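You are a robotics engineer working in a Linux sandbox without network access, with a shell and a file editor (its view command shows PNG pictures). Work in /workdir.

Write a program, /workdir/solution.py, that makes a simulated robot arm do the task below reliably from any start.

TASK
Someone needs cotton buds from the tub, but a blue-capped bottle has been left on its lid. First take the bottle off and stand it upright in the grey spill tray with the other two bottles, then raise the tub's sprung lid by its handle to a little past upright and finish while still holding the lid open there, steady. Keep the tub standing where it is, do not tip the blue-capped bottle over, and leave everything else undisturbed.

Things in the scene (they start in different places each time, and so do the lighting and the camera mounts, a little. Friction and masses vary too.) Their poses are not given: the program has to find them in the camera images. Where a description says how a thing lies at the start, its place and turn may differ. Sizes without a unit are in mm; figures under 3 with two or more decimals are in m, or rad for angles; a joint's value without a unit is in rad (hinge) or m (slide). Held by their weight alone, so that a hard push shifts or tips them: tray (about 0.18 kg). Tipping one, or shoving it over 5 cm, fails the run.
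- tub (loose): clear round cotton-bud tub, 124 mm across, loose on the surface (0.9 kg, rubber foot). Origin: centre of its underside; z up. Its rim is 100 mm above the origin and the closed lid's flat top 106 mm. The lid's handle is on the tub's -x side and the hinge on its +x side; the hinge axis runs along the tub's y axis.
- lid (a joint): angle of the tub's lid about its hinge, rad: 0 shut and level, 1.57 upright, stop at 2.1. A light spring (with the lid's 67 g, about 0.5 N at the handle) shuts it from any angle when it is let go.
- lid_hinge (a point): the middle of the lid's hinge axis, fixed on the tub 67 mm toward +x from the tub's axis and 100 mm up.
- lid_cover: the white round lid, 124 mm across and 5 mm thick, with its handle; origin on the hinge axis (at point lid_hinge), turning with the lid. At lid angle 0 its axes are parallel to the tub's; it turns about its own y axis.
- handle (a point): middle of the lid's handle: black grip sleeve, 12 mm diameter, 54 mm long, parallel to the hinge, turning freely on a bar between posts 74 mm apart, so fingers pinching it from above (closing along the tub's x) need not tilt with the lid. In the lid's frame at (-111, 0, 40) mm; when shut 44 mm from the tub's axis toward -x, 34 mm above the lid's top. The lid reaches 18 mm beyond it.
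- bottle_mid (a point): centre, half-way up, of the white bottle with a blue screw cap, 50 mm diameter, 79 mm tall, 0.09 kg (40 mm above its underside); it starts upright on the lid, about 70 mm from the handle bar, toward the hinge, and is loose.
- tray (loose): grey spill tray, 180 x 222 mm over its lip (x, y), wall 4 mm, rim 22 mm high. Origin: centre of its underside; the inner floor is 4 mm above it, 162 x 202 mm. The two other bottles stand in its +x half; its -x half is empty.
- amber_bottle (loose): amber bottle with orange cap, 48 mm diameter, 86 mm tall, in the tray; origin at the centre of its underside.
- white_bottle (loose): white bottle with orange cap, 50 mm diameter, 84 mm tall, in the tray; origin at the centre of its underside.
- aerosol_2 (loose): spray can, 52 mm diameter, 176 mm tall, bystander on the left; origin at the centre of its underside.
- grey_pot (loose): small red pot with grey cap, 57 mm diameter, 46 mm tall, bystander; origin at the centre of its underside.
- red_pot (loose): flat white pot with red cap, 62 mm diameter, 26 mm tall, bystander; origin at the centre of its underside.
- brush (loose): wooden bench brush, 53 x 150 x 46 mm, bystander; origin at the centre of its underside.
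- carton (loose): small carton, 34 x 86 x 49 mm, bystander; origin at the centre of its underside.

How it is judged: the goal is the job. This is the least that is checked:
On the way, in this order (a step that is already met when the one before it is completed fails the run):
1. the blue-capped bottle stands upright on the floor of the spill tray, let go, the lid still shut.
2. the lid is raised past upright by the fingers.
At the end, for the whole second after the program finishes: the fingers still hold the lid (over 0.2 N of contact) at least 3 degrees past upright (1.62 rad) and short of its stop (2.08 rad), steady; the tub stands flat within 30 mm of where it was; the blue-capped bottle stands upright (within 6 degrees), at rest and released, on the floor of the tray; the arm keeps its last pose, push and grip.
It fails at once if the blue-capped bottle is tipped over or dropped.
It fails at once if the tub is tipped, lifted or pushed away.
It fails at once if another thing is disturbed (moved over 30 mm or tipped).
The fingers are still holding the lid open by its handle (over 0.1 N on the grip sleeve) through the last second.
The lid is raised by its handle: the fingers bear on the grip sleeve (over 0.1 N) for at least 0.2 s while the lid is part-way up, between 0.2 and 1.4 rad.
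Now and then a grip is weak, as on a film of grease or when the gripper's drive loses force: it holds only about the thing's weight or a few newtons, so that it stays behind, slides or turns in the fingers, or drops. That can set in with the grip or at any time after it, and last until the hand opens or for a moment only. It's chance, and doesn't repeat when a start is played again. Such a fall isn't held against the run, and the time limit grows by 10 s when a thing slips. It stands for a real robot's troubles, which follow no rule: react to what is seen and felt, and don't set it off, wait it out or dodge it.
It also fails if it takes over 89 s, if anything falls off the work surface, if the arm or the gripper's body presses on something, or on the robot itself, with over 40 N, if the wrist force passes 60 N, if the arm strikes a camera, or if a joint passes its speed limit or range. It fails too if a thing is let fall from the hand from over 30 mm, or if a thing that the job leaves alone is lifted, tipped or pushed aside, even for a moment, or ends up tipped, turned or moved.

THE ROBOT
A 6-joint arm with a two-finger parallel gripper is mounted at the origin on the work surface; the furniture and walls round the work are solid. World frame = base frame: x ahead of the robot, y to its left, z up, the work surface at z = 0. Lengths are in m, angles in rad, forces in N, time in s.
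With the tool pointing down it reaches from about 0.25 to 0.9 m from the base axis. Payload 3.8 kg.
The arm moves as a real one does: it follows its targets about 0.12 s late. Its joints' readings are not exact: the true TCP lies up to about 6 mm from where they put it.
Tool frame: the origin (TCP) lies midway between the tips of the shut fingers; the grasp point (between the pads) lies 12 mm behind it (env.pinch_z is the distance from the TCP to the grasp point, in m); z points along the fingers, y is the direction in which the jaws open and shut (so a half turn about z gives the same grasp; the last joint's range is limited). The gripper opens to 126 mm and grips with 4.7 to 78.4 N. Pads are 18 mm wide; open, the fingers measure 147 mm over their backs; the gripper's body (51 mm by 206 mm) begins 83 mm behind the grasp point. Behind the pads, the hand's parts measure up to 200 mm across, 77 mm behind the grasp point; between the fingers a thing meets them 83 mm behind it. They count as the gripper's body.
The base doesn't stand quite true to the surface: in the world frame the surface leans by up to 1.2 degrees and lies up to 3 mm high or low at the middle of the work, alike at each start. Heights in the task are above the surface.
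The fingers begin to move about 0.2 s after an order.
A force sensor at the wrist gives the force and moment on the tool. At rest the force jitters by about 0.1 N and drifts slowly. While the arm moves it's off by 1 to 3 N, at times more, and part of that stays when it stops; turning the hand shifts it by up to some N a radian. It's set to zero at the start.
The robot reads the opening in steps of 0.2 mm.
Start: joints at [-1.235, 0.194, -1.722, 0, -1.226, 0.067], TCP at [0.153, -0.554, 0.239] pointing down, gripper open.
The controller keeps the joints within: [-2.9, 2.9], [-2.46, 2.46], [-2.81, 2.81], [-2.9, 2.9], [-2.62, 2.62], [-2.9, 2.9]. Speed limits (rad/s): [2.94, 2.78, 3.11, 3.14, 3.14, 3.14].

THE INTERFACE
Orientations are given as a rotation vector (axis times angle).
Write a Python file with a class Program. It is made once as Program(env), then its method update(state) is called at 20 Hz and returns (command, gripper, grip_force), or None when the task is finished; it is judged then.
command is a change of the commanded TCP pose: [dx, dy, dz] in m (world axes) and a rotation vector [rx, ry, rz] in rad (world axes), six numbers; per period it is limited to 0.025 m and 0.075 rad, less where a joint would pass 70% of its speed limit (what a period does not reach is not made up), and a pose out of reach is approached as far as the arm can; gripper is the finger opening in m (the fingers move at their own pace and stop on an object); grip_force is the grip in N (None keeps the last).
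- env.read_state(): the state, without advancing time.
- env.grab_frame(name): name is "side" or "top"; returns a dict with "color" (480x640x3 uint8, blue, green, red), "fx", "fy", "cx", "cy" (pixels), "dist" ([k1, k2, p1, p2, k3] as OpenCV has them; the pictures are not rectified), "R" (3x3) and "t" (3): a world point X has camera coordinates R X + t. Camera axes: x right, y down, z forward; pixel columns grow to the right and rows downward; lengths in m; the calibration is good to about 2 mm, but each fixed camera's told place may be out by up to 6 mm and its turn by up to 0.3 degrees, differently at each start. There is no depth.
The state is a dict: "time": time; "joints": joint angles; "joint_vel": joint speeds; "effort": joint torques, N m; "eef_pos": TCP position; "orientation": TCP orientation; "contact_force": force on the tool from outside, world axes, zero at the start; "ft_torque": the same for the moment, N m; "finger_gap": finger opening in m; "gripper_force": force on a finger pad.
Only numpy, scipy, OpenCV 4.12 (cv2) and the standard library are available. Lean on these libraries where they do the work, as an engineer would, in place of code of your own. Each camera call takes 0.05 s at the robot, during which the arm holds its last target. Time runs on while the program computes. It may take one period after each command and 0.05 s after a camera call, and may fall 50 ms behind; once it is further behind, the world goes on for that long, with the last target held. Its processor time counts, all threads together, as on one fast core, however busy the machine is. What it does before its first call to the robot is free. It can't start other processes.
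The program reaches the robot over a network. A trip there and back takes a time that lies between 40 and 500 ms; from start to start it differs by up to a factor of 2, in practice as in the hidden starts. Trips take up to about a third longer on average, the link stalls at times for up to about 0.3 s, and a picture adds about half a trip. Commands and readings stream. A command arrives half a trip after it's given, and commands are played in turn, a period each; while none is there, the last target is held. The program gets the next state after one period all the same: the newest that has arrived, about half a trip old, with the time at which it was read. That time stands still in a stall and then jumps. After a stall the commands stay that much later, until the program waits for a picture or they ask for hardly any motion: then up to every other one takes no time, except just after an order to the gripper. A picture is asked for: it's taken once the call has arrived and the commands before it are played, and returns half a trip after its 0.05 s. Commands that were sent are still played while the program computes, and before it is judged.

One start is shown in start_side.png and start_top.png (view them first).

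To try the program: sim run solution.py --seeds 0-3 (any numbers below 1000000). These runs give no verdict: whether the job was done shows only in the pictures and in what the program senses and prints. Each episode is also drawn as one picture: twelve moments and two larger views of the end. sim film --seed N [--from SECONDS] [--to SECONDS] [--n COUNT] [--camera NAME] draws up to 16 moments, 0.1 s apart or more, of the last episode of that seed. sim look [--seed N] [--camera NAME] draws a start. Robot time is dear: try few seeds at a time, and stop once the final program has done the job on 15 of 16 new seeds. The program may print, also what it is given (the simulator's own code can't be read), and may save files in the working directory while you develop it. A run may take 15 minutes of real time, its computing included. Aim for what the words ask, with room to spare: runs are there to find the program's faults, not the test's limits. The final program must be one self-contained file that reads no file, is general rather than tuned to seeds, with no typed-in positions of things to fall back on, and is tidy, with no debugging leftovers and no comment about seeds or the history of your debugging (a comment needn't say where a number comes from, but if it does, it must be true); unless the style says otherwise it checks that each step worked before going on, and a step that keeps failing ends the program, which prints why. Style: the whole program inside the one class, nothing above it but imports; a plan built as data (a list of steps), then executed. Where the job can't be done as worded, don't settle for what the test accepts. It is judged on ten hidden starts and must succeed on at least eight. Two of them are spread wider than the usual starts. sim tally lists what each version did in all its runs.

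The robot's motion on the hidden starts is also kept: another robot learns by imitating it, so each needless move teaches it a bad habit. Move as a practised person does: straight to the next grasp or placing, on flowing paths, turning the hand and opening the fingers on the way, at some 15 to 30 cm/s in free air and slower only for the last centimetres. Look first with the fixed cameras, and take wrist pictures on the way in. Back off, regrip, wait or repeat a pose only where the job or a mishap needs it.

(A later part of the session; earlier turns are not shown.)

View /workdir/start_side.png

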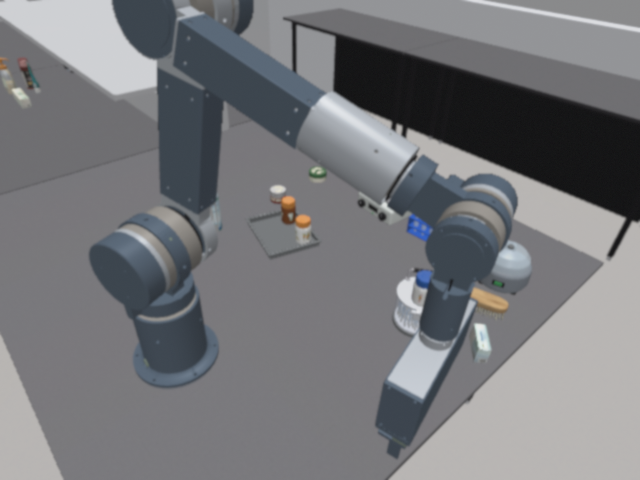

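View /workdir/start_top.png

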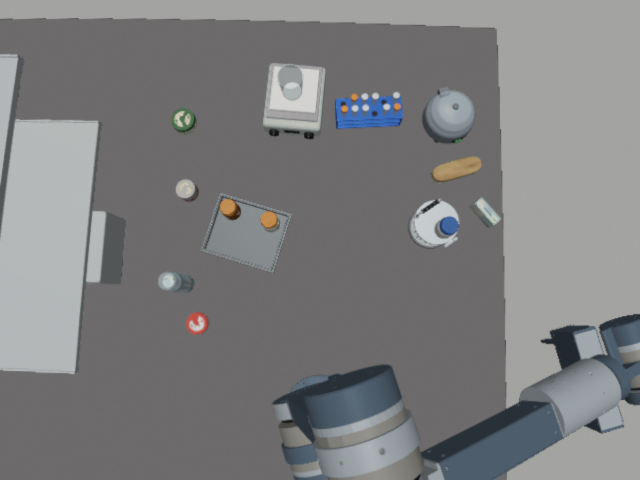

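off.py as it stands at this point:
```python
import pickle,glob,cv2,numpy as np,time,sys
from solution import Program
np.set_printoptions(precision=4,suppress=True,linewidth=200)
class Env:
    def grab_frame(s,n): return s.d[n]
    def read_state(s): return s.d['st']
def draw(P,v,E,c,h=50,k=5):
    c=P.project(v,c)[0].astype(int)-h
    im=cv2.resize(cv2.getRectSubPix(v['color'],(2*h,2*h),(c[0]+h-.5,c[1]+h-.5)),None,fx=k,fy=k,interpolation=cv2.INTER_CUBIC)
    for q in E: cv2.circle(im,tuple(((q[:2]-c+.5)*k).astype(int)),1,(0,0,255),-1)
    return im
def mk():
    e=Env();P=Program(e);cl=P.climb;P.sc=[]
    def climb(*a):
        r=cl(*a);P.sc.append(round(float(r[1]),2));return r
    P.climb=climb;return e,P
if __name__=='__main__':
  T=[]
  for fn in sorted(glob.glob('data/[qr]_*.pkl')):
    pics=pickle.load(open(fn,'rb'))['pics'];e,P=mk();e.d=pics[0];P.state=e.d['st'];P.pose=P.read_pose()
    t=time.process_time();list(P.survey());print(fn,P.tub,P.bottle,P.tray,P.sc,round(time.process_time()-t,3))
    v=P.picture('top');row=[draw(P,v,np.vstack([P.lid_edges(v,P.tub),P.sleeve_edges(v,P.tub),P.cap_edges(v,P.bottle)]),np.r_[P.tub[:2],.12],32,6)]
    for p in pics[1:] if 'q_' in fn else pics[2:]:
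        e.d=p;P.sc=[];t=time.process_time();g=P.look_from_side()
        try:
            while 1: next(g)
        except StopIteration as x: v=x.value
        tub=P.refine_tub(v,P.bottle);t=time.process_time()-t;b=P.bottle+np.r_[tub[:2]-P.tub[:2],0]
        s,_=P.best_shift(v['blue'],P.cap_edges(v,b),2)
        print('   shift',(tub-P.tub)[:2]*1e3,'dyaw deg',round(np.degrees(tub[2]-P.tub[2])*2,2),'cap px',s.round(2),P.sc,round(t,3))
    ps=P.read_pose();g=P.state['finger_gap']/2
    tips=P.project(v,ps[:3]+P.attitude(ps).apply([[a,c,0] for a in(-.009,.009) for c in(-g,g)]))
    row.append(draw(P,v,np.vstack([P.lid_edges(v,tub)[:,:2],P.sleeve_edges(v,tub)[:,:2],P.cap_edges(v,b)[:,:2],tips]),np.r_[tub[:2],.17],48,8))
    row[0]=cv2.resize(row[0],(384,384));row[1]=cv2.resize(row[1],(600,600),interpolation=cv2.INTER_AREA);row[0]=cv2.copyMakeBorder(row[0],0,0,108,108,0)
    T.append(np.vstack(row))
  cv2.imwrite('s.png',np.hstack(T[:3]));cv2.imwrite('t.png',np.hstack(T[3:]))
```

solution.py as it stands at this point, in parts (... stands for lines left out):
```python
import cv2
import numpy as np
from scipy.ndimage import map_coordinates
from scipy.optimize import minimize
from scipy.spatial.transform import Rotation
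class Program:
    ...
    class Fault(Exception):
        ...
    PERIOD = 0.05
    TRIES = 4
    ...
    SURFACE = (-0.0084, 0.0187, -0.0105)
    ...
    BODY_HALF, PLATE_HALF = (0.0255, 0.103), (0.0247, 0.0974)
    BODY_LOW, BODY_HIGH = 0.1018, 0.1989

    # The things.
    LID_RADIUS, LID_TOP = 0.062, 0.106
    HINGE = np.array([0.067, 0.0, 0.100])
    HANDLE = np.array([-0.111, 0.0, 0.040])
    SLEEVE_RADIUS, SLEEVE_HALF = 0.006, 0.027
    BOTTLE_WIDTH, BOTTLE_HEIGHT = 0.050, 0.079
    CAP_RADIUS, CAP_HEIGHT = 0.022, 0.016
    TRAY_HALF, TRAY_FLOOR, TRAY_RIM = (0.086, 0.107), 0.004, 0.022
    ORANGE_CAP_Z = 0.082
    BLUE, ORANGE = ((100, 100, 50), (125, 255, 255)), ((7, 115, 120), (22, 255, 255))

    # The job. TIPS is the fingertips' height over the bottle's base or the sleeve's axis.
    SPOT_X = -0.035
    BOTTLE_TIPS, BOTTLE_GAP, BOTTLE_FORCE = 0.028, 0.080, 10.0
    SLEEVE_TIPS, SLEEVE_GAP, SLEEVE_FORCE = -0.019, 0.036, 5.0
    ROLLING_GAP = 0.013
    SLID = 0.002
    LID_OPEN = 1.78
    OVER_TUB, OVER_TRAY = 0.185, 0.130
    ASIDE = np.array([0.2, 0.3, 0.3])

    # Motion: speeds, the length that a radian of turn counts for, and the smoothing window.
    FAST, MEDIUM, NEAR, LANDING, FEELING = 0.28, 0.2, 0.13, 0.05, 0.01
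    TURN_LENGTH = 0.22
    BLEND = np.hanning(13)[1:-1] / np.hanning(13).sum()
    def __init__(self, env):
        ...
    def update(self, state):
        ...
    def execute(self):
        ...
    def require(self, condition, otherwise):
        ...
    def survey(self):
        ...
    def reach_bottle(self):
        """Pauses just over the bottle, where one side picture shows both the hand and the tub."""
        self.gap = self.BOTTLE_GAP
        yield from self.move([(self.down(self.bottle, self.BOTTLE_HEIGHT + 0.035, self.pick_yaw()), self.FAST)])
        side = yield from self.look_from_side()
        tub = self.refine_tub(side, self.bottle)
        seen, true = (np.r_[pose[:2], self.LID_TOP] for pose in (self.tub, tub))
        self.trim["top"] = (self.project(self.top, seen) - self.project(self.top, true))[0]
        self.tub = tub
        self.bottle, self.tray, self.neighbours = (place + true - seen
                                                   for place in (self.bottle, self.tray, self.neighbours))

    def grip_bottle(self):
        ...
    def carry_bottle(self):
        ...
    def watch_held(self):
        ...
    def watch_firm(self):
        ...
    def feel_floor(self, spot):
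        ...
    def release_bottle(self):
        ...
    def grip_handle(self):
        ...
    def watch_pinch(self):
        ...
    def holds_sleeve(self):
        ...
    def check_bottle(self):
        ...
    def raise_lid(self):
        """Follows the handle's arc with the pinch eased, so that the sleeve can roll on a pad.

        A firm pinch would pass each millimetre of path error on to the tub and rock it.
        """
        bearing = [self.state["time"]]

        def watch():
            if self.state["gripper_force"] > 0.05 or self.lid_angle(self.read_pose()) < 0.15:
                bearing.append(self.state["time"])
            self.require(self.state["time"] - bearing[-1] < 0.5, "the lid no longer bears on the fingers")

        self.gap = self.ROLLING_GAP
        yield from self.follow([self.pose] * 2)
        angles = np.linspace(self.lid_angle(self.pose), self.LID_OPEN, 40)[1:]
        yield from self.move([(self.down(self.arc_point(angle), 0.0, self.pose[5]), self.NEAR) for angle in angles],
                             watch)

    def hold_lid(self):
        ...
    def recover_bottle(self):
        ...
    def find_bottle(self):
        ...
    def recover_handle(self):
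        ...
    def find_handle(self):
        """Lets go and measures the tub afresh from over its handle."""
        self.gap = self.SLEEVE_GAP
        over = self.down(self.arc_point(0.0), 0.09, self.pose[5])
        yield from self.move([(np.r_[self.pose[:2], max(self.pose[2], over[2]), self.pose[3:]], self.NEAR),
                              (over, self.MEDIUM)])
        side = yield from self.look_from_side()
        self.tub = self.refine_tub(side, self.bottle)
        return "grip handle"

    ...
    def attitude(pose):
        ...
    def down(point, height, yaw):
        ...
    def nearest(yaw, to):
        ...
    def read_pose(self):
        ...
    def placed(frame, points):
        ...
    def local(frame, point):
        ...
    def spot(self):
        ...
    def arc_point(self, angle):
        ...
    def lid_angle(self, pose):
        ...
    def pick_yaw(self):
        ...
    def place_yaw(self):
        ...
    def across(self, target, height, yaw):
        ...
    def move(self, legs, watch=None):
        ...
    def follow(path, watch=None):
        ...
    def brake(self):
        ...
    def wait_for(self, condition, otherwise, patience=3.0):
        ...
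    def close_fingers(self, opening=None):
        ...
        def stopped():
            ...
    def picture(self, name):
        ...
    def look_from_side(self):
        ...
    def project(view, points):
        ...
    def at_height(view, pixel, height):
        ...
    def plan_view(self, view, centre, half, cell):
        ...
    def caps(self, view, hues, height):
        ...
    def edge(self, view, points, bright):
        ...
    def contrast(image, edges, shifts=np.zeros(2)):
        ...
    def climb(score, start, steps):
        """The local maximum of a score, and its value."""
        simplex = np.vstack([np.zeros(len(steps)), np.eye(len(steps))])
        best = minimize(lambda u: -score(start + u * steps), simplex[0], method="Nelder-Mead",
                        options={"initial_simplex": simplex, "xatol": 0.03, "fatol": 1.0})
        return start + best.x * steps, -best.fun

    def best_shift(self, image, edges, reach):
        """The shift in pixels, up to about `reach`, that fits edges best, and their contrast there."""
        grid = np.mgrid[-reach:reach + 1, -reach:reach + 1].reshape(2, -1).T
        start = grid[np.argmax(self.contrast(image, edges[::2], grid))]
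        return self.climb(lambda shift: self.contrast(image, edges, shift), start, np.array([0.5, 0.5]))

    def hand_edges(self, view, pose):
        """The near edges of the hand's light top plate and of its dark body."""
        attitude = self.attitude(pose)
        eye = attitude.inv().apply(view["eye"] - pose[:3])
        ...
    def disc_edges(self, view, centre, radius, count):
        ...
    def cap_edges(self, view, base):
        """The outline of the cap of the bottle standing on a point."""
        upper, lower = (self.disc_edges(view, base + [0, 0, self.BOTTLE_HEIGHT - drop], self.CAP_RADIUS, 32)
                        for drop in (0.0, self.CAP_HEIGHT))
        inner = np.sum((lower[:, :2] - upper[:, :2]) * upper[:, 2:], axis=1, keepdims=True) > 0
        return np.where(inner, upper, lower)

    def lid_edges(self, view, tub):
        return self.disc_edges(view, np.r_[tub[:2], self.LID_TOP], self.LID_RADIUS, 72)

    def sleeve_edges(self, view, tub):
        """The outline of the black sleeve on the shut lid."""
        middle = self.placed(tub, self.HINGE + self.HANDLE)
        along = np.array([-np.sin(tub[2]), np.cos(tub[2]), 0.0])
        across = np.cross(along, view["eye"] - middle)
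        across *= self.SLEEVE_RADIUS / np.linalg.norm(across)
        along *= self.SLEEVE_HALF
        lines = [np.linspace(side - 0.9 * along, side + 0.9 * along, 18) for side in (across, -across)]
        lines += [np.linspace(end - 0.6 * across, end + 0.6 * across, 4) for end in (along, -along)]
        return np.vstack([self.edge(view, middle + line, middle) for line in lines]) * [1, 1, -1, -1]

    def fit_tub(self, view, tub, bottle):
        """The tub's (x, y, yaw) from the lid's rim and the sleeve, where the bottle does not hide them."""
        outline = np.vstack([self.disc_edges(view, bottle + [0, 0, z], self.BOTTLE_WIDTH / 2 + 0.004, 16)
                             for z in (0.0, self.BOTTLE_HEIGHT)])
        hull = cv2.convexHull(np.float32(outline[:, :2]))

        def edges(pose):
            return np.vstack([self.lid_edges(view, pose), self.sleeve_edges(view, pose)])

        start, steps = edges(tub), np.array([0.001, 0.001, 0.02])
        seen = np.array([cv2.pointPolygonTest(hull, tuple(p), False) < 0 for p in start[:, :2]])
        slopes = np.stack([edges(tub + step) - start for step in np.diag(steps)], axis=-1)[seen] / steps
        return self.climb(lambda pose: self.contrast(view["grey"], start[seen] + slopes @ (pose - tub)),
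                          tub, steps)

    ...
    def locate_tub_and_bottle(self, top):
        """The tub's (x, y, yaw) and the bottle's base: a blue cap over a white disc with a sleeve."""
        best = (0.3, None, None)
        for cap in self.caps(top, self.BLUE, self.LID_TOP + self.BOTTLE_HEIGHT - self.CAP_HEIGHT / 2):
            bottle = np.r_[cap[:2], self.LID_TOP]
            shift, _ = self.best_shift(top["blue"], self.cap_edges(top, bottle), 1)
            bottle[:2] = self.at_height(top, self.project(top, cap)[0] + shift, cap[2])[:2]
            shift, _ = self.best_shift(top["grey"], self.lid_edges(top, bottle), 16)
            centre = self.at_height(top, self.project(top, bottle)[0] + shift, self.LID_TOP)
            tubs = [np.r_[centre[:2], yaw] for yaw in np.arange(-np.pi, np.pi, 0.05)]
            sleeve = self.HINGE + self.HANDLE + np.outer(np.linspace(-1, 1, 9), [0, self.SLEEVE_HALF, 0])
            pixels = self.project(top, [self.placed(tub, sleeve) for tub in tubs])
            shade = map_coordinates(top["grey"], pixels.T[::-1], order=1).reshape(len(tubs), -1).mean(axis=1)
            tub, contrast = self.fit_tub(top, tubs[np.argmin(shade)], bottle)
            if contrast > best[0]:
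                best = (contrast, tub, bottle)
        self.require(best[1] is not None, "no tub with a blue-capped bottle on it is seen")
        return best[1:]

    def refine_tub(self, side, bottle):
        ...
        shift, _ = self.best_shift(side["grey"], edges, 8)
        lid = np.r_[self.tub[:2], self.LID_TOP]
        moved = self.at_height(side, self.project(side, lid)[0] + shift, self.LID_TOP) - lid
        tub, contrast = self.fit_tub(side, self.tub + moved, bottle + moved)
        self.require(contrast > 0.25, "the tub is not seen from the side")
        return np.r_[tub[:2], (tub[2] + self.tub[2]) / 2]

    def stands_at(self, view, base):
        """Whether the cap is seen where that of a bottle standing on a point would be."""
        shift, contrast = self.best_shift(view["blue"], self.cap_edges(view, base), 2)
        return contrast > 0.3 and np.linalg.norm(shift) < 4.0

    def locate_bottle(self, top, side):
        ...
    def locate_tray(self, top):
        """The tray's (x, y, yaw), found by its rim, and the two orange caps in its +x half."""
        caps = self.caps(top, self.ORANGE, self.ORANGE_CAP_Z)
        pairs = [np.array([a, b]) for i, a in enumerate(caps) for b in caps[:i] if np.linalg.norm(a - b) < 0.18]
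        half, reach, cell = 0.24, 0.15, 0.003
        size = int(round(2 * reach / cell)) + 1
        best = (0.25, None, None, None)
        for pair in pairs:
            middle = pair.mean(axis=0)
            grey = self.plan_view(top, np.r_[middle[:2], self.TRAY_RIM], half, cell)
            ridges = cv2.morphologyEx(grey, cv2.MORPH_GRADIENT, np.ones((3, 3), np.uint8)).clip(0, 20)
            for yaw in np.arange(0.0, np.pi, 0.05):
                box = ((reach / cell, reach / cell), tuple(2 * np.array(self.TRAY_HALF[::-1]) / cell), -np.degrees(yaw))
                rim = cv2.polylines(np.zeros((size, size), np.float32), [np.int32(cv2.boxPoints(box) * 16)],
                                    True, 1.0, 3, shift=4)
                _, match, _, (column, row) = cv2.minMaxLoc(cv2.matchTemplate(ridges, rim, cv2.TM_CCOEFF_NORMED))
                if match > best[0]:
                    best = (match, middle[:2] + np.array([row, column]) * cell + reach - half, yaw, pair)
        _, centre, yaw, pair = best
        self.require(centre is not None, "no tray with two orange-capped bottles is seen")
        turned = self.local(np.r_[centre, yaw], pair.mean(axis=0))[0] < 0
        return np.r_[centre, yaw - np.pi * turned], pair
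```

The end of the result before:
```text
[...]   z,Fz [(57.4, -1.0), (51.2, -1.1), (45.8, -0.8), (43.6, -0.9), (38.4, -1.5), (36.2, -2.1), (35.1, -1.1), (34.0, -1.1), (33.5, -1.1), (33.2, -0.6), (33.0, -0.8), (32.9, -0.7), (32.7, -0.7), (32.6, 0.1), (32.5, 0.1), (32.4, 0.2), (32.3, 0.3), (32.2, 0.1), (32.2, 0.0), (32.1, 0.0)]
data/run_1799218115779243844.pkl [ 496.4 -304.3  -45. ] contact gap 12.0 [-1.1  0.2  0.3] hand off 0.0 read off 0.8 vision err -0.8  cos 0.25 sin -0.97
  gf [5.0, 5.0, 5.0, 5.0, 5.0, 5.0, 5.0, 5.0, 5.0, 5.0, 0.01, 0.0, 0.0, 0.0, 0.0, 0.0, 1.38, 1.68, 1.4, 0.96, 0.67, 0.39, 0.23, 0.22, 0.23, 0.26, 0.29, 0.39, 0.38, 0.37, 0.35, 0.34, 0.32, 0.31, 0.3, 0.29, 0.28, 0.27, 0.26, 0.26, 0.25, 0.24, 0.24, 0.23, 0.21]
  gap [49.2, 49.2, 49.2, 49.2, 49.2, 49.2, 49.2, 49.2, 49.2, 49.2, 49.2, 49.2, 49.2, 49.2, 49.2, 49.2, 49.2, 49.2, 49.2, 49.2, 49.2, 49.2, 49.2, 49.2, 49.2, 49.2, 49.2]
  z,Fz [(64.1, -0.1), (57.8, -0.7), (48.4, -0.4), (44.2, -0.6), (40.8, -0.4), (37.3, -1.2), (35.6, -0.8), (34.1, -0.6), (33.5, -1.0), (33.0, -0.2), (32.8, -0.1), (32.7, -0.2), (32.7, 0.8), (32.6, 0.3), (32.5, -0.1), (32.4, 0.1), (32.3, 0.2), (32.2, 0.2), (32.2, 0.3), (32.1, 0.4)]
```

```bash
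cd /workdir; sim look --seed 6 --camera top; cp $(ls -t pics/look_* | head -1) t.png
```

View /workdir/t.png

```text
picture: /workdir/pics/look_15.png
```

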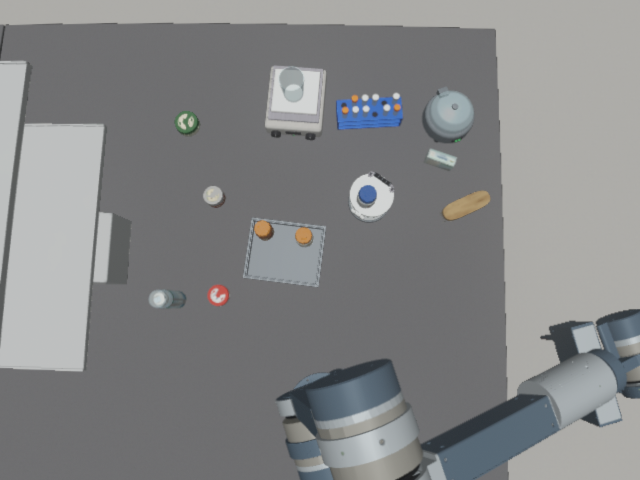

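```bash
cd /workdir; mkdir -p looks; for i in $(seq 3 14); do cp pics/look_$i.png looks/$((i+7)).png; done; cp pics/look_15.png looks/6.png; cp start_top.png looks/999.png
time (for s in $(seq 100 149); do f=$(sim look --seed $s --camera top | awk '{print $2}'); mv $f looks/$s.png; done)
cat > lk.py <<'E'
from off import *
d0=pickle.load(open(sorted(glob.glob('data/p_*.pkl'))[3],'rb'))
T=[]
for fn in sorted(glob.glob('looks/*.png')):
    e,P=mk();e.d=dict(top=dict(d0['top'],color=cv2.imread(fn)),st=d0['st']);v=P.picture('top')
    im=v['color'].copy();k=2;im=cv2.resize(im,None,fx=k,fy=k);msg=''
    caps=P.caps(v,P.BLUE,.177);oc=P.caps(v,P.ORANGE,.082)
    try:
        tub,b=P.locate_tub_and_bottle(v);msg+=' b %s'%(P.local(tub,b)[:2]*1e3).round(0)
        for q in np.vstack([P.lid_edges(v,tub),P.sleeve_edges(v,tub)]): cv2.circle(im,tuple(((q[:2]+.5)*k).astype(int)),1,(0,0,255),-1)
    except P.Fault as x: msg+=' FAIL tub'
    try:
        P.tray,pair=P.locate_tray(v);msg+=' tray %s caps %s'%(P.tray.round(2),[(P.local(P.tray,c)[:2]*1e3).round(0).tolist() for c in pair])
        cv2.polylines(im,[((P.project(v,P.placed(P.tray,[[.09,.111,.022],[.09,-.111,.022],[-.09,-.111,.022],[-.09,.111,.022]]))+.5)*k).astype(np.int32)],True,(0,255,0),1)
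    except P.Fault as x: msg+=' FAIL tray'
    print(fn[6:-4],len(caps),len(oc),P.sc,getattr(P,'m',''),msg)
    T.append(cv2.resize(im[260:640,340:1000],(330,190),interpolation=cv2.INTER_AREA))
while len(T)%6:T.append(T[0]*0)
cv2.imwrite('t.png',np.vstack([np.hstack(T[i:i+6]) for i in range(0,len(T),6)]))
E
python3 lk.py
```

```text
10 1 2 [0.77, 0.57, 0.74]   b [29.  3.] tray [0.5  0.19 0.2 ] caps [[48.0, 64.0], [49.0, -65.0]]
100 1 2 [0.72, 0.61, 0.71]   b [22.  3.] tray [0.57 0.22 0.2 ] caps [[50.0, 60.0], [49.0, -56.0]]
101 1 2 [0.79, 0.61, 0.67]   b [25.  5.] tray [ 0.41 -0.28 -0.14] caps [[49.0, -56.0], [46.0, 64.0]]
102 1 2 [0.72, 0.53, 0.71]   b [22. -6.] tray [0.5  0.17 0.05] caps [[50.0, 66.0], [46.0, -59.0]]
103 1 2 [0.76, 0.55, 0.73]   b [26. -1.] tray [ 0.38 -0.31  0.05] caps [[54.0, 57.0], [49.0, -50.0]]
104 1 2 [0.77, 0.56, 0.78]   b [29. -3.] tray [ 0.48  0.16 -0.09] caps [[50.0, -53.0], [52.0, 56.0]]
105 1 2 [0.79, 0.56, 0.64]   b [24.  1.] tray [0.56 0.16 0.  ] caps [[46.0, 57.0], [50.0, -57.0]]
106 1 2 [0.8, 0.49, 0.72]   b [22. -1.] tray [ 0.58 -0.33 -0.24] caps [[49.0, -59.0], [44.0, 57.0]]
107 1 2 [0.77, 0.54, 0.76]   b [29. -1.] tray [0.46 0.08 0.3 ] caps [[50.0, 62.0], [49.0, -67.0]]
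108 1 2 [0.73, 0.51, 0.74]   b [28.  1.] tray [0.49 0.16 0.2 ] caps [[51.0, 68.0], [49.0, -58.0]]
109 1 2 [0.73, 0.49, 0.73]   b [33.  7.] tray [ 0.56 -0.2  -0.04] caps [[47.0, -61.0], [49.0, 65.0]]
11 1 2 [0.77, 0.57, 0.7]   b [28. -4.] tray [ 0.59  0.19 -0.24] caps [[52.0, -53.0], [53.0, 54.0]]
110 1 2 [0.73, 0.6, 0.69]   b [26.  2.] tray [ 0.6  -0.15  0.05] caps [[51.0, 61.0], [52.0, -54.0]]
111 1 2 [0.75, 0.59, 0.68]   b [23. -3.] tray [0.53 0.14 0.3 ] caps [[48.0, 61.0], [48.0, -53.0]]
112 1 2 [0.77, 0.55, 0.69]   b [28. -7.] tray [ 0.41  0.21 -0.14] caps [[52.0, -52.0], [55.0, 67.0]]
113 1 2 [0.73, 0.63, 0.71]   b [26. -1.] tray [ 0.55  0.14 -0.24] caps [[49.0, -66.0], [47.0, 53.0]]
114 1 2 [0.76, 0.63, 0.73]   b [23. -5.] tray [ 0.41 -0.22 -0.04] caps [[48.0, -52.0], [47.0, 56.0]]
115 1 2 [0.74, 0.61, 0.79]   b [26. -6.] tray [ 0.58 -0.12 -0.09] caps [[54.0, -50.0], [48.0, 60.0]]
116 1 2 [0.56, 0.55, 0.71]   b [19. -6.] tray [ 0.57  0.23 -0.04] caps [[54.0, -58.0], [55.0, 51.0]]
117 1 2 [0.79, 0.6, 0.7]   b [26.  7.] tray [ 0.47  0.11 -0.14] caps [[48.0, -58.0], [48.0, 65.0]]
118 1 2 [0.79, 0.6, 0.7]   b [29. -6.] tray [ 0.39 -0.17  0.2 ] caps [[48.0, 58.0], [51.0, -53.0]]
119 1 2 [0.75, 0.54, 0.75]   b [31. -4.] tray [ 0.44  0.23 -0.29] caps [[48.0, -64.0], [52.0, 62.0]]
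12 1 2 [0.74, 0.57, 0.74]   b [28. -5.] tray [ 0.53 -0.1  -0.29] caps [[51.0, -64.0], [46.0, 55.0]]
120 1 2 [0.77, 0.51, 0.26]   FAIL tub tray [ 0.63  0.29 -0.09] caps [[44.0, -69.0], [47.0, 60.0]]
121 1 2 [0.69, 0.52, 0.63]   b [21.  5.] tray [ 0.57  0.12 -0.09] caps [[47.0, -59.0], [49.0, 62.0]]
122 1 2 [0.63, 0.51, 0.71]   b [31. -6.] tray [ 0.46  0.27 -0.24] caps [[51.0, -70.0], [50.0, 63.0]]
123 1 2 [0.77, 0.49, 0.7]   b [28. -1.] tray [ 0.4  -0.22 -0.19] caps [[49.0, -53.0], [47.0, 66.0]]
124 1 2 [0.81, 0.58, 0.71]   b [16.  9.] tray [ 0.42 -0.25  0.05] caps [[50.0, 63.0], [52.0, -68.0]]
125 1 2 [0.71, 0.54, 0.64]   b [23. -1.] tray [0.55 0.07 0.15] caps [[47.0, 58.0], [45.0, -53.0]]
126 1 2 [0.77, 0.59, 0.7]   b [21.  3.] tray [0.46 0.2  0.25] caps [[51.0, 54.0], [52.0, -61.0]]
127 1 2 [0.7, 0.52, 0.74]   b [28. -3.] tray [0.6  0.15 0.15] caps [[48.0, 65.0], [50.0, -62.0]]
128 1 2 [0.75, 0.5, 0.73]   b [23. -8.] tray [ 0.64 -0.28  0.2 ] caps [[50.0, 51.0], [46.0, -64.0]]
129 1 2 [0.74, 0.49, 0.72]   b [24. -7.] tray [ 0.4  -0.21 -0.14] caps [[51.0, -68.0], [53.0, 65.0]]
13 1 2 [0.66, 0.53, 0.74]   b [31. -2.] tray [ 0.6  -0.14 -0.34] caps [[49.0, -53.0], [47.0, 68.0]]
130 1 2 [0.76, 0.69, 0.76]   b [19. -5.] tray [ 0.44 -0.26  0.  ] caps [[48.0, 66.0], [48.0, -54.0]]
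131 1 2 [0.78, 0.51, 0.72]   b [28.  3.] tray [0.43 0.12 0.  ] caps [[46.0, 60.0], [44.0, -60.0]]
132 1 2 [0.77, 0.59, 0.69]   b [22.  7.] tray [ 0.58 -0.07  0.2 ] caps [[52.0, 58.0], [47.0, -53.0]]
133 1 2 [0.75, 0.58, 0.76]   b [27.  3.] tray [0.62 0.07 0.2 ] caps [[47.0, 53.0], [48.0, -66.0]]
134 1 2 [0.78, 0.6, 0.72]   b [20.  1.] tray [ 0.49 -0.29  0.05] caps [[49.0, 67.0], [53.0, -66.0]]
135 1 2 [0.78, 0.48, 0.58]   b [26.  2.] tray [ 0.4   0.2  -0.04] caps [[50.0, -63.0], [52.0, 55.0]]
136 1 2 [0.73, 0.52, 0.56]   b [28. -0.] tray [ 0.59  0.08 -0.24] caps [[48.0, -56.0], [49.0, 61.0]]
137 1 2 [0.77, 0.53, 0.76]   b [23. -2.] tray [ 0.41  0.15 -0.09] caps [[50.0, -51.0], [53.0, 54.0]]
138 1 2 [0.67, 0.57, 0.75]   b [23.  3.] tray [ 0.49 -0.29  0.  ] caps [[47.0, 50.0], [49.0, -62.0]]
139 1 2 [0.77, 0.51, 0.69]   b [29. -5.] tray [ 0.63  0.15 -0.24] caps [[53.0, -65.0], [49.0, 53.0]]
14 1 2 [0.78, 0.56, 0.72]   b [16.  6.] tray [ 0.45 -0.16  0.1 ] caps [[50.0, 59.0], [53.0, -51.0]]
140 1 2 [0.71, 0.5, 0.42]   b [-20.   4.] tray [ 0.6   0.09 -0.19] caps [[50.0, -66.0], [55.0, 62.0]]
141 1 2 [0.76, 0.63, 0.73]   b [31.  4.] tray [ 0.51 -0.18 -0.14] caps [[48.0, -54.0], [55.0, 57.0]]
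142 1 2 [0.66, 0.55, 0.74]   b [27. -2.] tray [ 0.5  -0.28 -0.19] caps [[47.0, -67.0], [51.0, 62.0]]
143 1 2 [0.74, 0.56, 0.65]   b [16.  0.] tray [ 0.6   0.25 -0.24] caps [[47.0, -60.0], [50.0, 65.0]]
144 1 2 [0.68, 0.61, 0.71]   b [17.  4.] tray [ 0.5  -0.24  0.2 ] caps [[47.0, 64.0], [46.0, -58.0]]
145 1 2 [0.75, 0.56, 0.75]   b [29. -4.] tray [0.59 0.31 0.1 ] caps [[49.0, 49.0], [46.0, -59.0]]
146 1 2 [0.66, 0.46, 0.66]   b [21.  4.] tray [0.59 0.05 0.15] caps [[49.0, 62.0], [47.0, -64.0]]
147 1 2 [0.75, 0.51, 0.71]   b [24. -0.] tray [ 0.58 -0.2   0.1 ] caps [[47.0, 48.0], [53.0, -70.0]]
148 1 2 [0.76, 0.57, 0.71]   b [26.  2.] tray [ 0.56 -0.25 -0.19] caps [[47.0, -51.0], [50.0, 57.0]]
149 1 2 [0.77, 0.56, 0.64]   b [26.  5.] tray [0.59 0.13 0.25] caps [[52.0, 51.0], [51.0, -59.0]]
15 1 2 [0.64, 0.46, 0.69]   b [27. -6.] tray [ 0.48  0.03 -0.14] caps [[51.0, -57.0], [53.0, 54.0]]
16 1 2 [0.78, 0.58, 0.78]   b [28. -4.] tray [ 0.52 -0.13  0.2 ] caps [[49.0, 67.0], [44.0, -61.0]]
17 1 2 [0.75, 0.54, 0.66]   b [22. -3.] tray [0.47 0.2  0.05] caps [[56.0, 69.0], [53.0, -68.0]]
18 1 2 [0.77, 0.5, 0.72]   b [21. -3.] tray [ 0.42 -0.23  0.05] caps [[49.0, -58.0], [53.0, 65.0]]
19 1 2 [0.72, 0.5, 0.71]   b [30.  5.] tray [ 0.54 -0.14  0.05] caps [[54.0, 59.0], [49.0, -58.0]]
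20 1 2 [0.75, 0.51, 0.61]   b [26.  3.] tray [ 0.44 -0.18  0.3 ] caps [[45.0, 46.0], [43.0, -67.0]]
21 1 2 [0.68, 0.54, 0.7]   b [ 16. -11.] tray [ 0.49  0.3  -0.29] caps [[48.0, -53.0], [49.0, 63.0]]
6 1 2 [0.66, 0.49, 0.23]   FAIL tub tray [ 0.46  0.13 -0.14] caps [[48.0, -55.0], [54.0, 63.0]]
999 1 2 [0.68, 0.51, 0.68]   b [28.  2.] tray [ 0.52  0.24 -0.34] caps [[51.0, -60.0], [50.0, 64.0]]

real	6m30.999s
user	0m5.830s
sys	0m2.676s
```

```bash
cd /workdir; python3 - <<'E'
s=open('solution.py').read()
a=s.index("            tubs = [np.r_[centre[:2], yaw]");b=s.index("            if contrast > best[0]:\n                best = (contrast, tub")
s=s[:a]+'''            toward_hinge = np.arctan2(*(bottle - centre)[1::-1])
            tub = max((np.r_[centre[:2], toward_hinge + turn] for turn in np.linspace(-1.1, 1.1, 33)),
                      key=lambda pose: self.contrast(top["grey"], self.sleeve_edges(top, pose)))
            tub, contrast = self.fit_tub(top, tub, bottle)
'''+s[b:]
s=s.replace("best = (0.3, None, None)","best = (0.4, None, None)")
s=s.replace('''        yield from self.move([(self.down(self.arc_point(angle), 0.0, self.pose[5]), self.NEAR) for angle in angles],
                             watch)
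''','''        speeds = np.interp(angles, [0.0, 0.4], [self.LANDING, self.NEAR])
        yield from self.move([(self.down(self.arc_point(angle), 0.0, self.pose[5]), speed)
                              for angle, speed in zip(angles, speeds)], watch)
''')
open('solution.py','w').write(s)
E
sed -i 's/_, centre, yaw, pair = best/self.m, centre, yaw, pair = best/' solution.py; python3 lk.py > lk.out; sed -i 's/self.m, centre, yaw, pair = best/_, centre, yaw, pair = best/' solution.py; grep -E "FAIL|^(6|120|140) " lk.out; awk '{print $6}' lk.out | sort | head -3; awk '{print $7}' lk.out | sort | head -3
```

View /workdir/t.png

```text
120 1 2 [0.77, 0.51, 0.31] 0.6233438849449158  FAIL tub tray [ 0.63  0.29 -0.09] caps [[44.0, -69.0], [47.0, 60.0]]
140 1 2 [0.71, 0.5, 0.31] 0.6645118594169617  FAIL tub tray [ 0.6   0.09 -0.19] caps [[50.0, -66.0], [55.0, 62.0]]
6 1 2 [0.66, 0.49, 0.3] 0.7250381708145142  FAIL tub tray [ 0.46  0.13 -0.14] caps [[48.0, -55.0], [54.0, 63.0]]
0.31]
0.31]
0.3]
0.5775672197341919
0.604649007320404
0.6058343648910522
```

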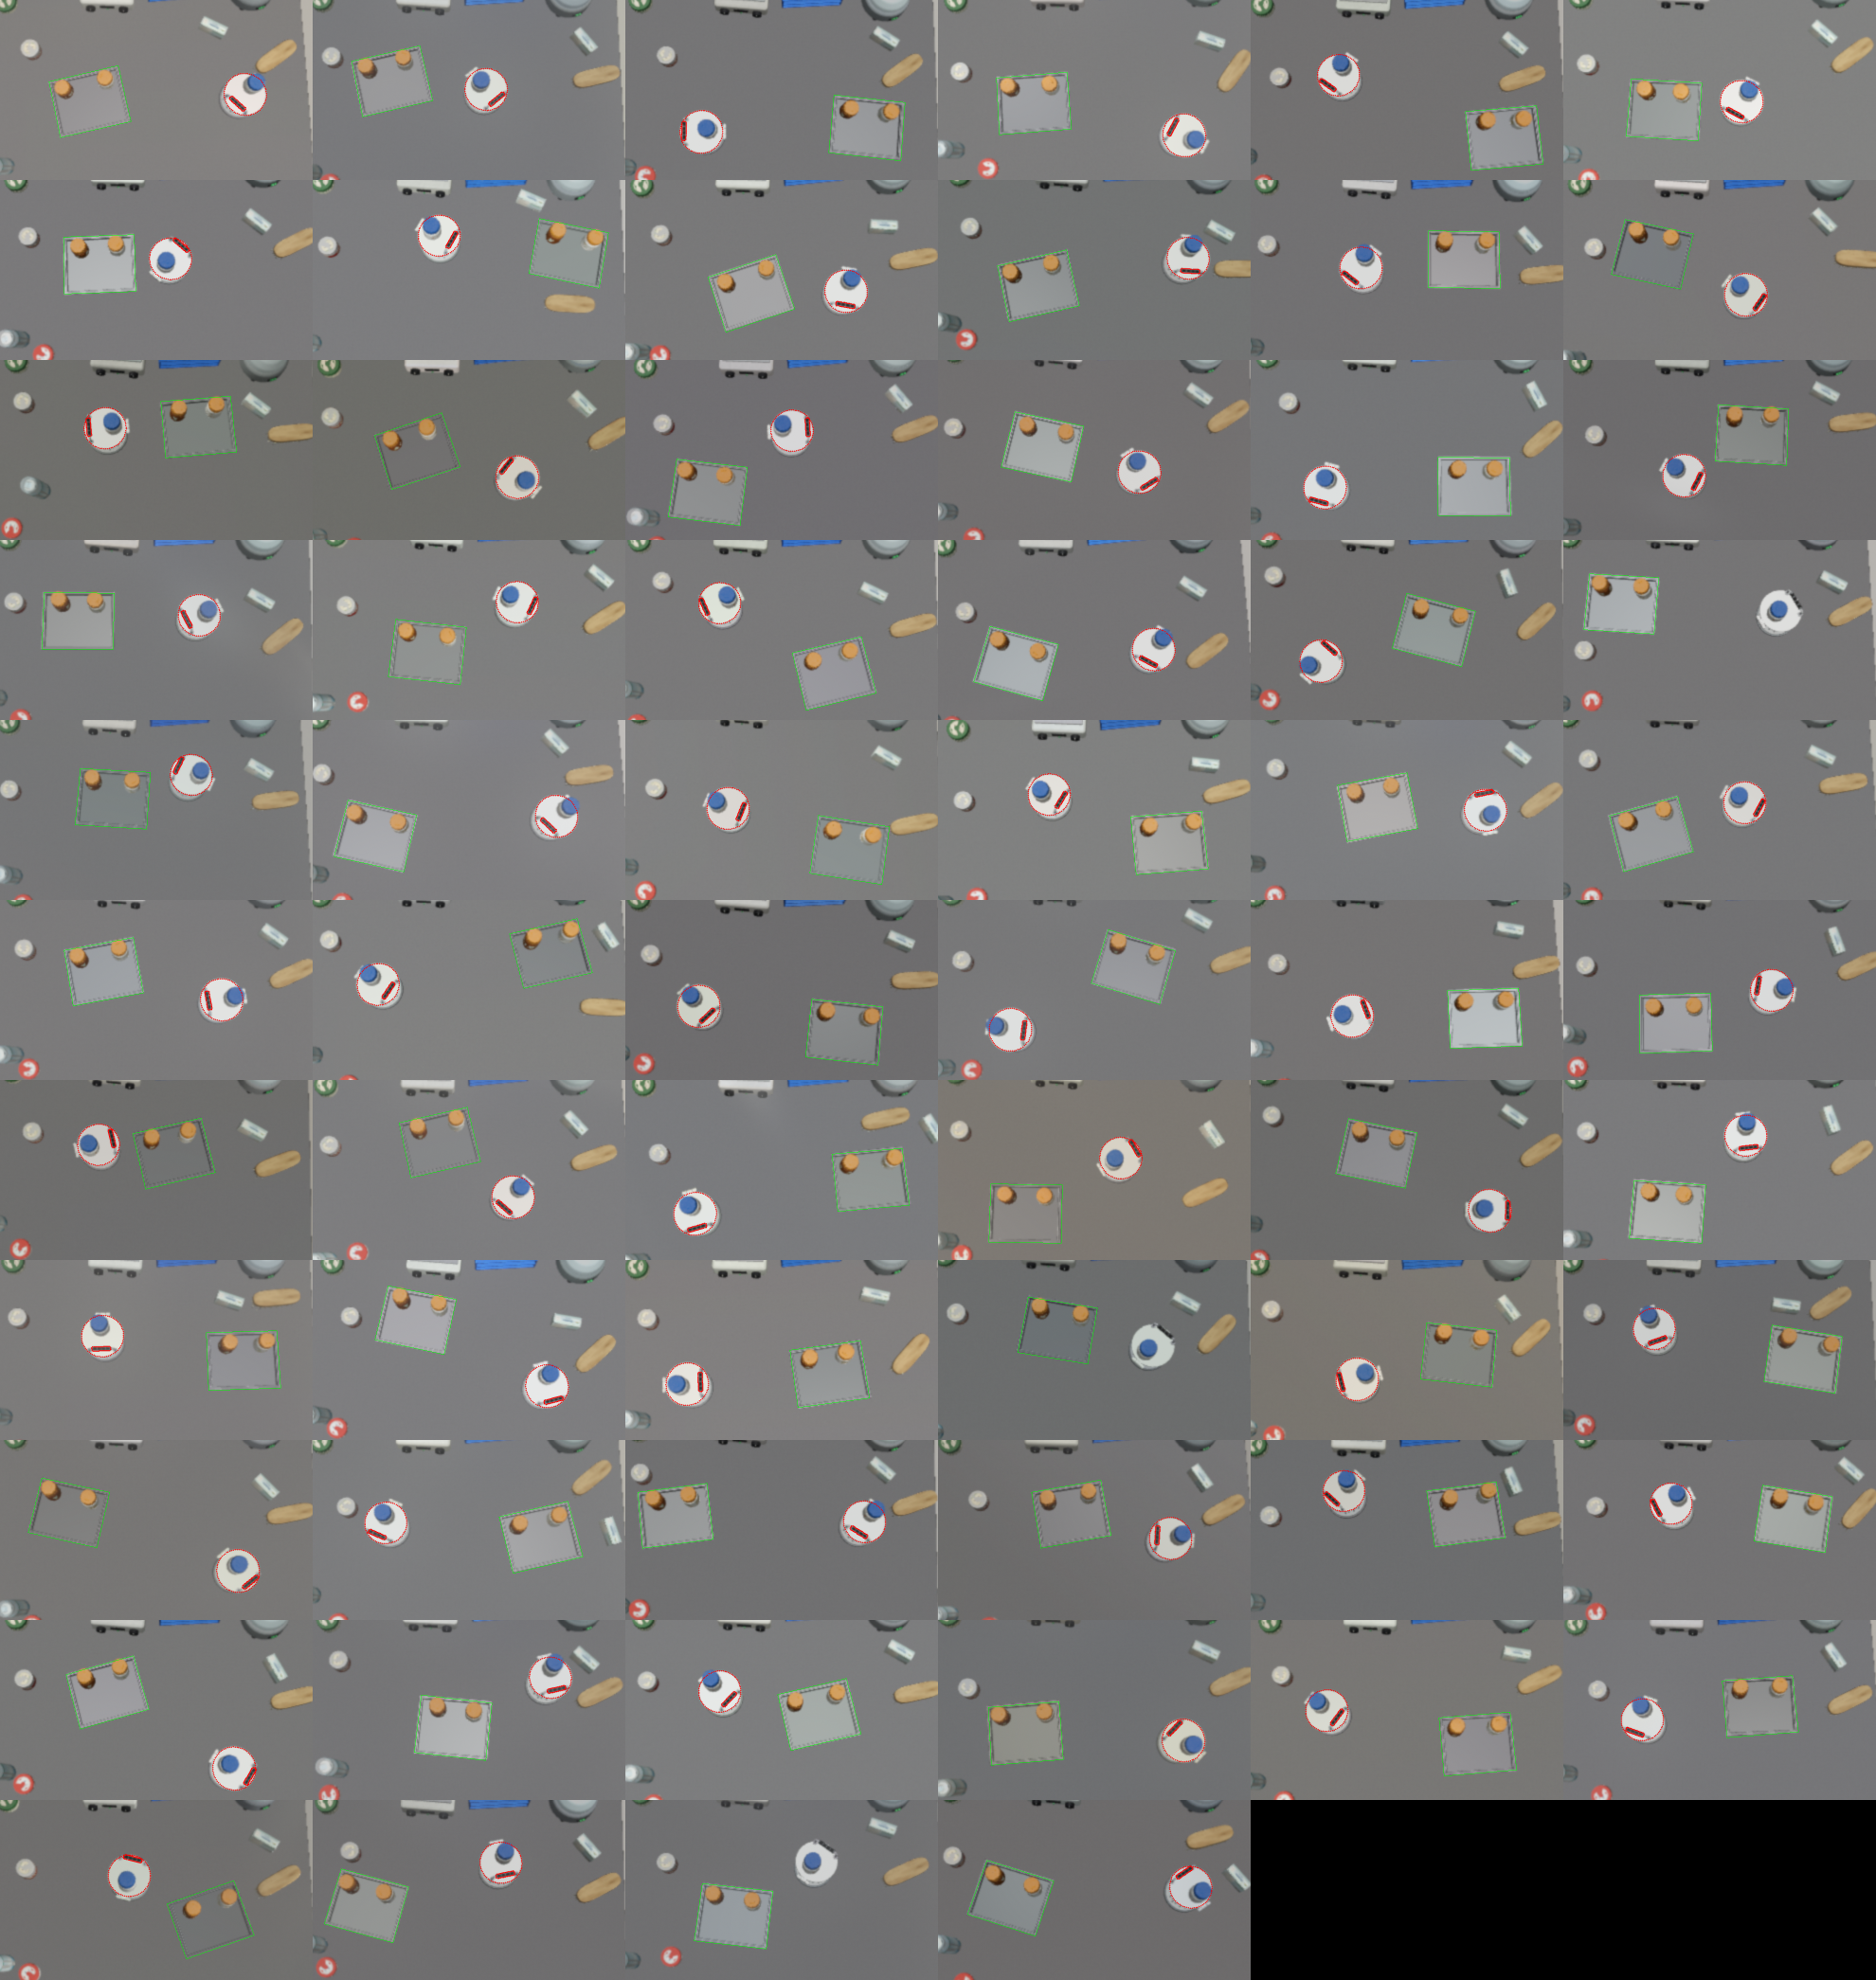

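```bash
cd /workdir; python3 - <<'E'
s=open('solution.py').read()
a=s.index("    def lid_edges(");b=s.index("    def sleeve_edges")
s=s[:a]+s[b:]
a=s.index("    def fit_tub(");b=s.index("    def stands_at")
s=s[:a]+'''    def tub_edges(self, view, tub):
        """The rim of the shut lid, followed by the sleeve's outline."""
        rim = self.disc_edges(view, np.r_[tub[:2], self.LID_TOP], self.LID_RADIUS, self.RIM_POINTS)
        return np.vstack([rim, self.sleeve_edges(view, tub)])

    def fit_tub(self, view, tub, shift, bottle):
        """The tub's (x, y, yaw) and its contrast, from a guess that is out by about a pixel shift."""
        lid = np.r_[tub[:2], self.LID_TOP]
        tub = tub + self.at_height(view, self.project(view, lid)[0] + shift, self.LID_TOP) - lid
        start, steps = self.tub_edges(view, tub), np.array([0.001, 0.001, 0.02])

        def hidden_by(outline):
            hull = cv2.convexHull(np.float32(outline[:, :2]))
            return np.array([cv2.pointPolygonTest(hull, tuple(point), True) > -1.5 for point in start[:, :2]])

        hidden = hidden_by(np.vstack([self.disc_edges(view, bottle + [0, 0, z], self.BOTTLE_WIDTH / 2, 16)
                                      for z in (0.0, self.BOTTLE_HEIGHT)]))
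        hidden[:self.RIM_POINTS] |= hidden_by(start[self.RIM_POINTS:])[:self.RIM_POINTS]
        slopes = np.stack([self.tub_edges(view, tub + step) - start for step in np.diag(steps)], axis=-1) / steps
        return self.climb(lambda pose: self.contrast(view["grey"], (start + slopes @ (pose - tub))[~hidden]),
                          tub, steps)

    # ---------------------------------------------------------------- finding the things

    def locate_tub_and_bottle(self, top):
        """The tub's (x, y, yaw) and the bottle's base: a blue cap over a white disc with a sleeve."""
        best = (0.4, None, None)
        for cap in self.caps(top, self.BLUE, self.LID_TOP + self.BOTTLE_HEIGHT - self.CAP_HEIGHT / 2):
            bottle = np.r_[cap[:2], self.LID_TOP]
            shift, _ = self.best_shift(top["blue"], self.cap_edges(top, bottle), 1)
            bottle[:2] = self.at_height(top, self.project(top, cap)[0] + shift, cap[2])[:2]
            guesses = [np.r_[bottle[:2] - self.BOTTLE_X * np.array([np.cos(yaw), np.sin(yaw)]), yaw]
                       for yaw in np.linspace(-np.pi, np.pi, 42, endpoint=False)]
            tub, (shift, _) = max(((tub, self.coarse_shift(top["grey"], self.tub_edges(top, tub), 6))
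                                   for tub in guesses), key=lambda found: found[1][1])
            tub, contrast = self.fit_tub(top, tub, shift, bottle)
            if contrast > best[0]:
                best = (contrast, tub, bottle)
        self.require(best[1] is not None, "no tub with a blue-capped bottle on it is seen")
        return best[1:]

    def refine_tub(self, side):
        """The tub's (x, y, yaw) as the arm reads it, from a side picture trued on the hand."""
        shift, _ = self.best_shift(side["grey"], self.tub_edges(side, self.tub), 9)
        bottle = self.at_height(side, self.project(side, self.bottle)[0] + shift, self.bottle[2])
        tub, contrast = self.fit_tub(side, self.tub, shift, bottle)
        self.require(contrast > 0.3, "the tub is not seen from the side")
        return np.r_[tub[:2], (tub[2] + self.tub[2]) / 2]

'''+s[b:]
s=s.replace("self.refine_tub(side, self.bottle)","self.refine_tub(side)")
s=s.replace('''    def best_shift(self, image, edges, reach):
        """The shift in pixels, up to about `reach`, that fits edges best, and their contrast there."""
        grid = np.mgrid[-reach:reach + 1, -reach:reach + 1].reshape(2, -1).T
        start = grid[np.argmax(self.contrast(image, edges[::2], grid))]
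''','''    def coarse_shift(self, image, edges, reach):
        """The shift in whole pixels, up to `reach`, that fits edges best, and their contrast there."""
        grid = np.mgrid[-reach:reach + 1, -reach:reach + 1].reshape(2, -1).T
        contrasts = self.contrast(image, edges[::2], grid)
        return grid[np.argmax(contrasts)], contrasts.max()

    def best_shift(self, image, edges, reach):
        """The same, to a fraction of a pixel."""
        start, _ = self.coarse_shift(image, edges, reach)
''')
s=s.replace("    BOTTLE_WIDTH, BOTTLE_HEIGHT = 0.050, 0.079\n","    BOTTLE_WIDTH, BOTTLE_HEIGHT = 0.050, 0.079\n    BOTTLE_X = 0.026  # about how far toward the hinge from the tub's axis it starts\n")
s=s.replace("    ORANGE_CAP_Z = 0.082\n","    ORANGE_CAP_Z = 0.082\n    RIM_POINTS = 72\n").replace("0.185, 0.130","0.185, 0.145")
open('solution.py','w').write(s)
E
sed -i 's/np.vstack(\[P.lid_edges(v,tub),P.sleeve_edges(v,tub)\])/P.tub_edges(v,tub)/' lk.py
sed -i 's/P.lid_edges(v,P.tub),P.sleeve_edges(v,P.tub)/P.tub_edges(v,P.tub)/; s/P.lid_edges(v,tub)\[:,:2\],P.sleeve_edges(v,tub)\[:,:2\]/P.tub_edges(v,tub)[:,:2]/; s/refine_tub(v,P.bottle)/refine_tub(v)/' off.py
python3 lk.py > lk.out;  grep -E "FAIL|^(6|120|140) " lk.out; awk '{print $5}' lk.out | sort | head -3; grep -o "b \[[^]]*\]" lk.out | tr '\n' ' '; OMP_NUM_THREADS=1 python3 off.py
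```

```text
120 1 2 [0.77, 0.64]   b [19.  1.] tray [ 0.63  0.29 -0.09] caps [[44.0, -69.0], [47.0, 60.0]]
140 1 2 [0.71, 0.65]   b [30. -4.] tray [ 0.6   0.09 -0.19] caps [[50.0, -66.0], [55.0, 62.0]]
6 1 2 [0.66, 0.63]   b [22. -5.] tray [ 0.46  0.13 -0.14] caps [[48.0, -55.0], [54.0, 63.0]]
0.62]
0.63]
0.64]
b [29.  3.] b [22.  3.] b [25.  5.] b [22. -6.] b [26. -1.] b [29. -3.] b [23.  1.] b [22. -1.] b [29. -1.] b [28.  1.] b [33.  7.] b [28. -4.] b [26.  2.] b [22. -3.] b [28. -7.] b [26. -1.] b [23. -5.] b [26. -6.] b [19. -6.] b [26.  7.] b [29. -6.] b [31. -4.] b [28. -5.] b [19.  1.] b [21.  5.] b [31. -6.] b [29. -1.] b [16.  9.] b [23. -1.] b [21.  3.] b [28. -3.] b [23. -8.] b [24. -7.] b [31. -2.] b [19. -5.] b [28.  3.] b [22.  7.] b [27.  3.] b [20.  1.] b [26.  2.] b [28.  0.] b [23. -2.] b [23.  3.] b [29. -5.] b [16.  6.] b [30. -4.] b [31.  4.] b [27. -2.] b [16.  0.] b [17.  4.] b [29. -4.] b [21.  4.] b [24. -0.] b [26.  2.] b [26.  5.] b [27. -6.] b [28. -4.] b [22. -3.] b [21. -3.] b [29.  5.] b [26.  3.] b [ 16. -11.] b [22. -5.] b [27.  2.] data/q_0.pkl [ 0.54   -0.249  -1.2207] [ 0.5541 -0.2743  0.106 ] [0.6321 0.1378 0.15  ] [0.78, 0.7] 0.76
   shift [-1.9509 -0.895 ] dyaw deg -2.09 cap px [0.11 0.65] [0.51, 0.51, 0.55, 0.46] 0.082
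   shift [-3.2726 -0.2623] dyaw deg -1.96 cap px [0.22 0.57] [0.45, 0.51, 0.55, 0.58] 0.086
   shift [-2.9626 -1.6516] dyaw deg -2.03 cap px [0.2  0.58] [0.51, 0.51, 0.55, 0.58] 0.082
   shift [-3.5676 -0.9364] dyaw deg -1.9 cap px [0.23 0.6 ] [0.53, 0.51, 0.55, 0.58] 0.096
data/q_1.pkl [0.5204 0.1183 2.4595] [0.5021 0.1284 0.106 ] [ 0.5039 -0.1258 -0.0416] [0.8, 0.67] 1.21
   shift [ 4.0843 -9.0755] dyaw deg 2.47 cap px [ 0.08 -0.  ] [0.48, 0.5, 0.54, 0.61] 0.102
   shift [ 4.5601 -7.8781] dyaw deg 2.34 cap px [0.12 0.06] [0.48, 0.5, 0.54, 0.52] 0.102
   shift [ 3.7411 -9.391 ] dyaw deg 2.61 cap px [0.1  0.01] [0.48, 0.5, 0.54, 0.62] 0.079
   shift [ 3.4257 -9.5075] dyaw deg 2.42 cap px [0.1  0.04] [0.49, 0.5, 0.54, 0.62] 0.081
data/r_1799217047035906860.pkl [ 0.6317 -0.1176  0.2207] [ 0.6501 -0.1247  0.106 ] [ 0.5061  0.2929 -0.2416] [0.68, 0.71] 0.512
   shift [-5.6969 -6.5159] dyaw deg 1.35 cap px [-0.39  0.36] [0.59, 0.59, 0.7, 0.58] 0.098
data/r_1799217048572576891.pkl [0.4266 0.2267 2.4551] [0.4081 0.2485 0.106 ] [ 0.54   -0.1063 -0.2416] [0.74, 0.75] 0.588
   shift [ 0.3003 -8.5323] dyaw deg -0.06 cap px [-0.19 -0.35] [0.52, 0.54, 0.64, 0.56] 0.11
data/r_1799217049552463282.pkl [ 0.4979 -0.2982 -0.7847] [ 0.5217 -0.3155  0.106 ] [0.5014 0.1689 0.2   ] [0.76, 0.75] 0.748
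   shift [-1.3147 -6.2555] dyaw deg 0.01 cap px [-0.07  0.55] [0.45, 0.54, 0.59, 0.54] 0.217
```

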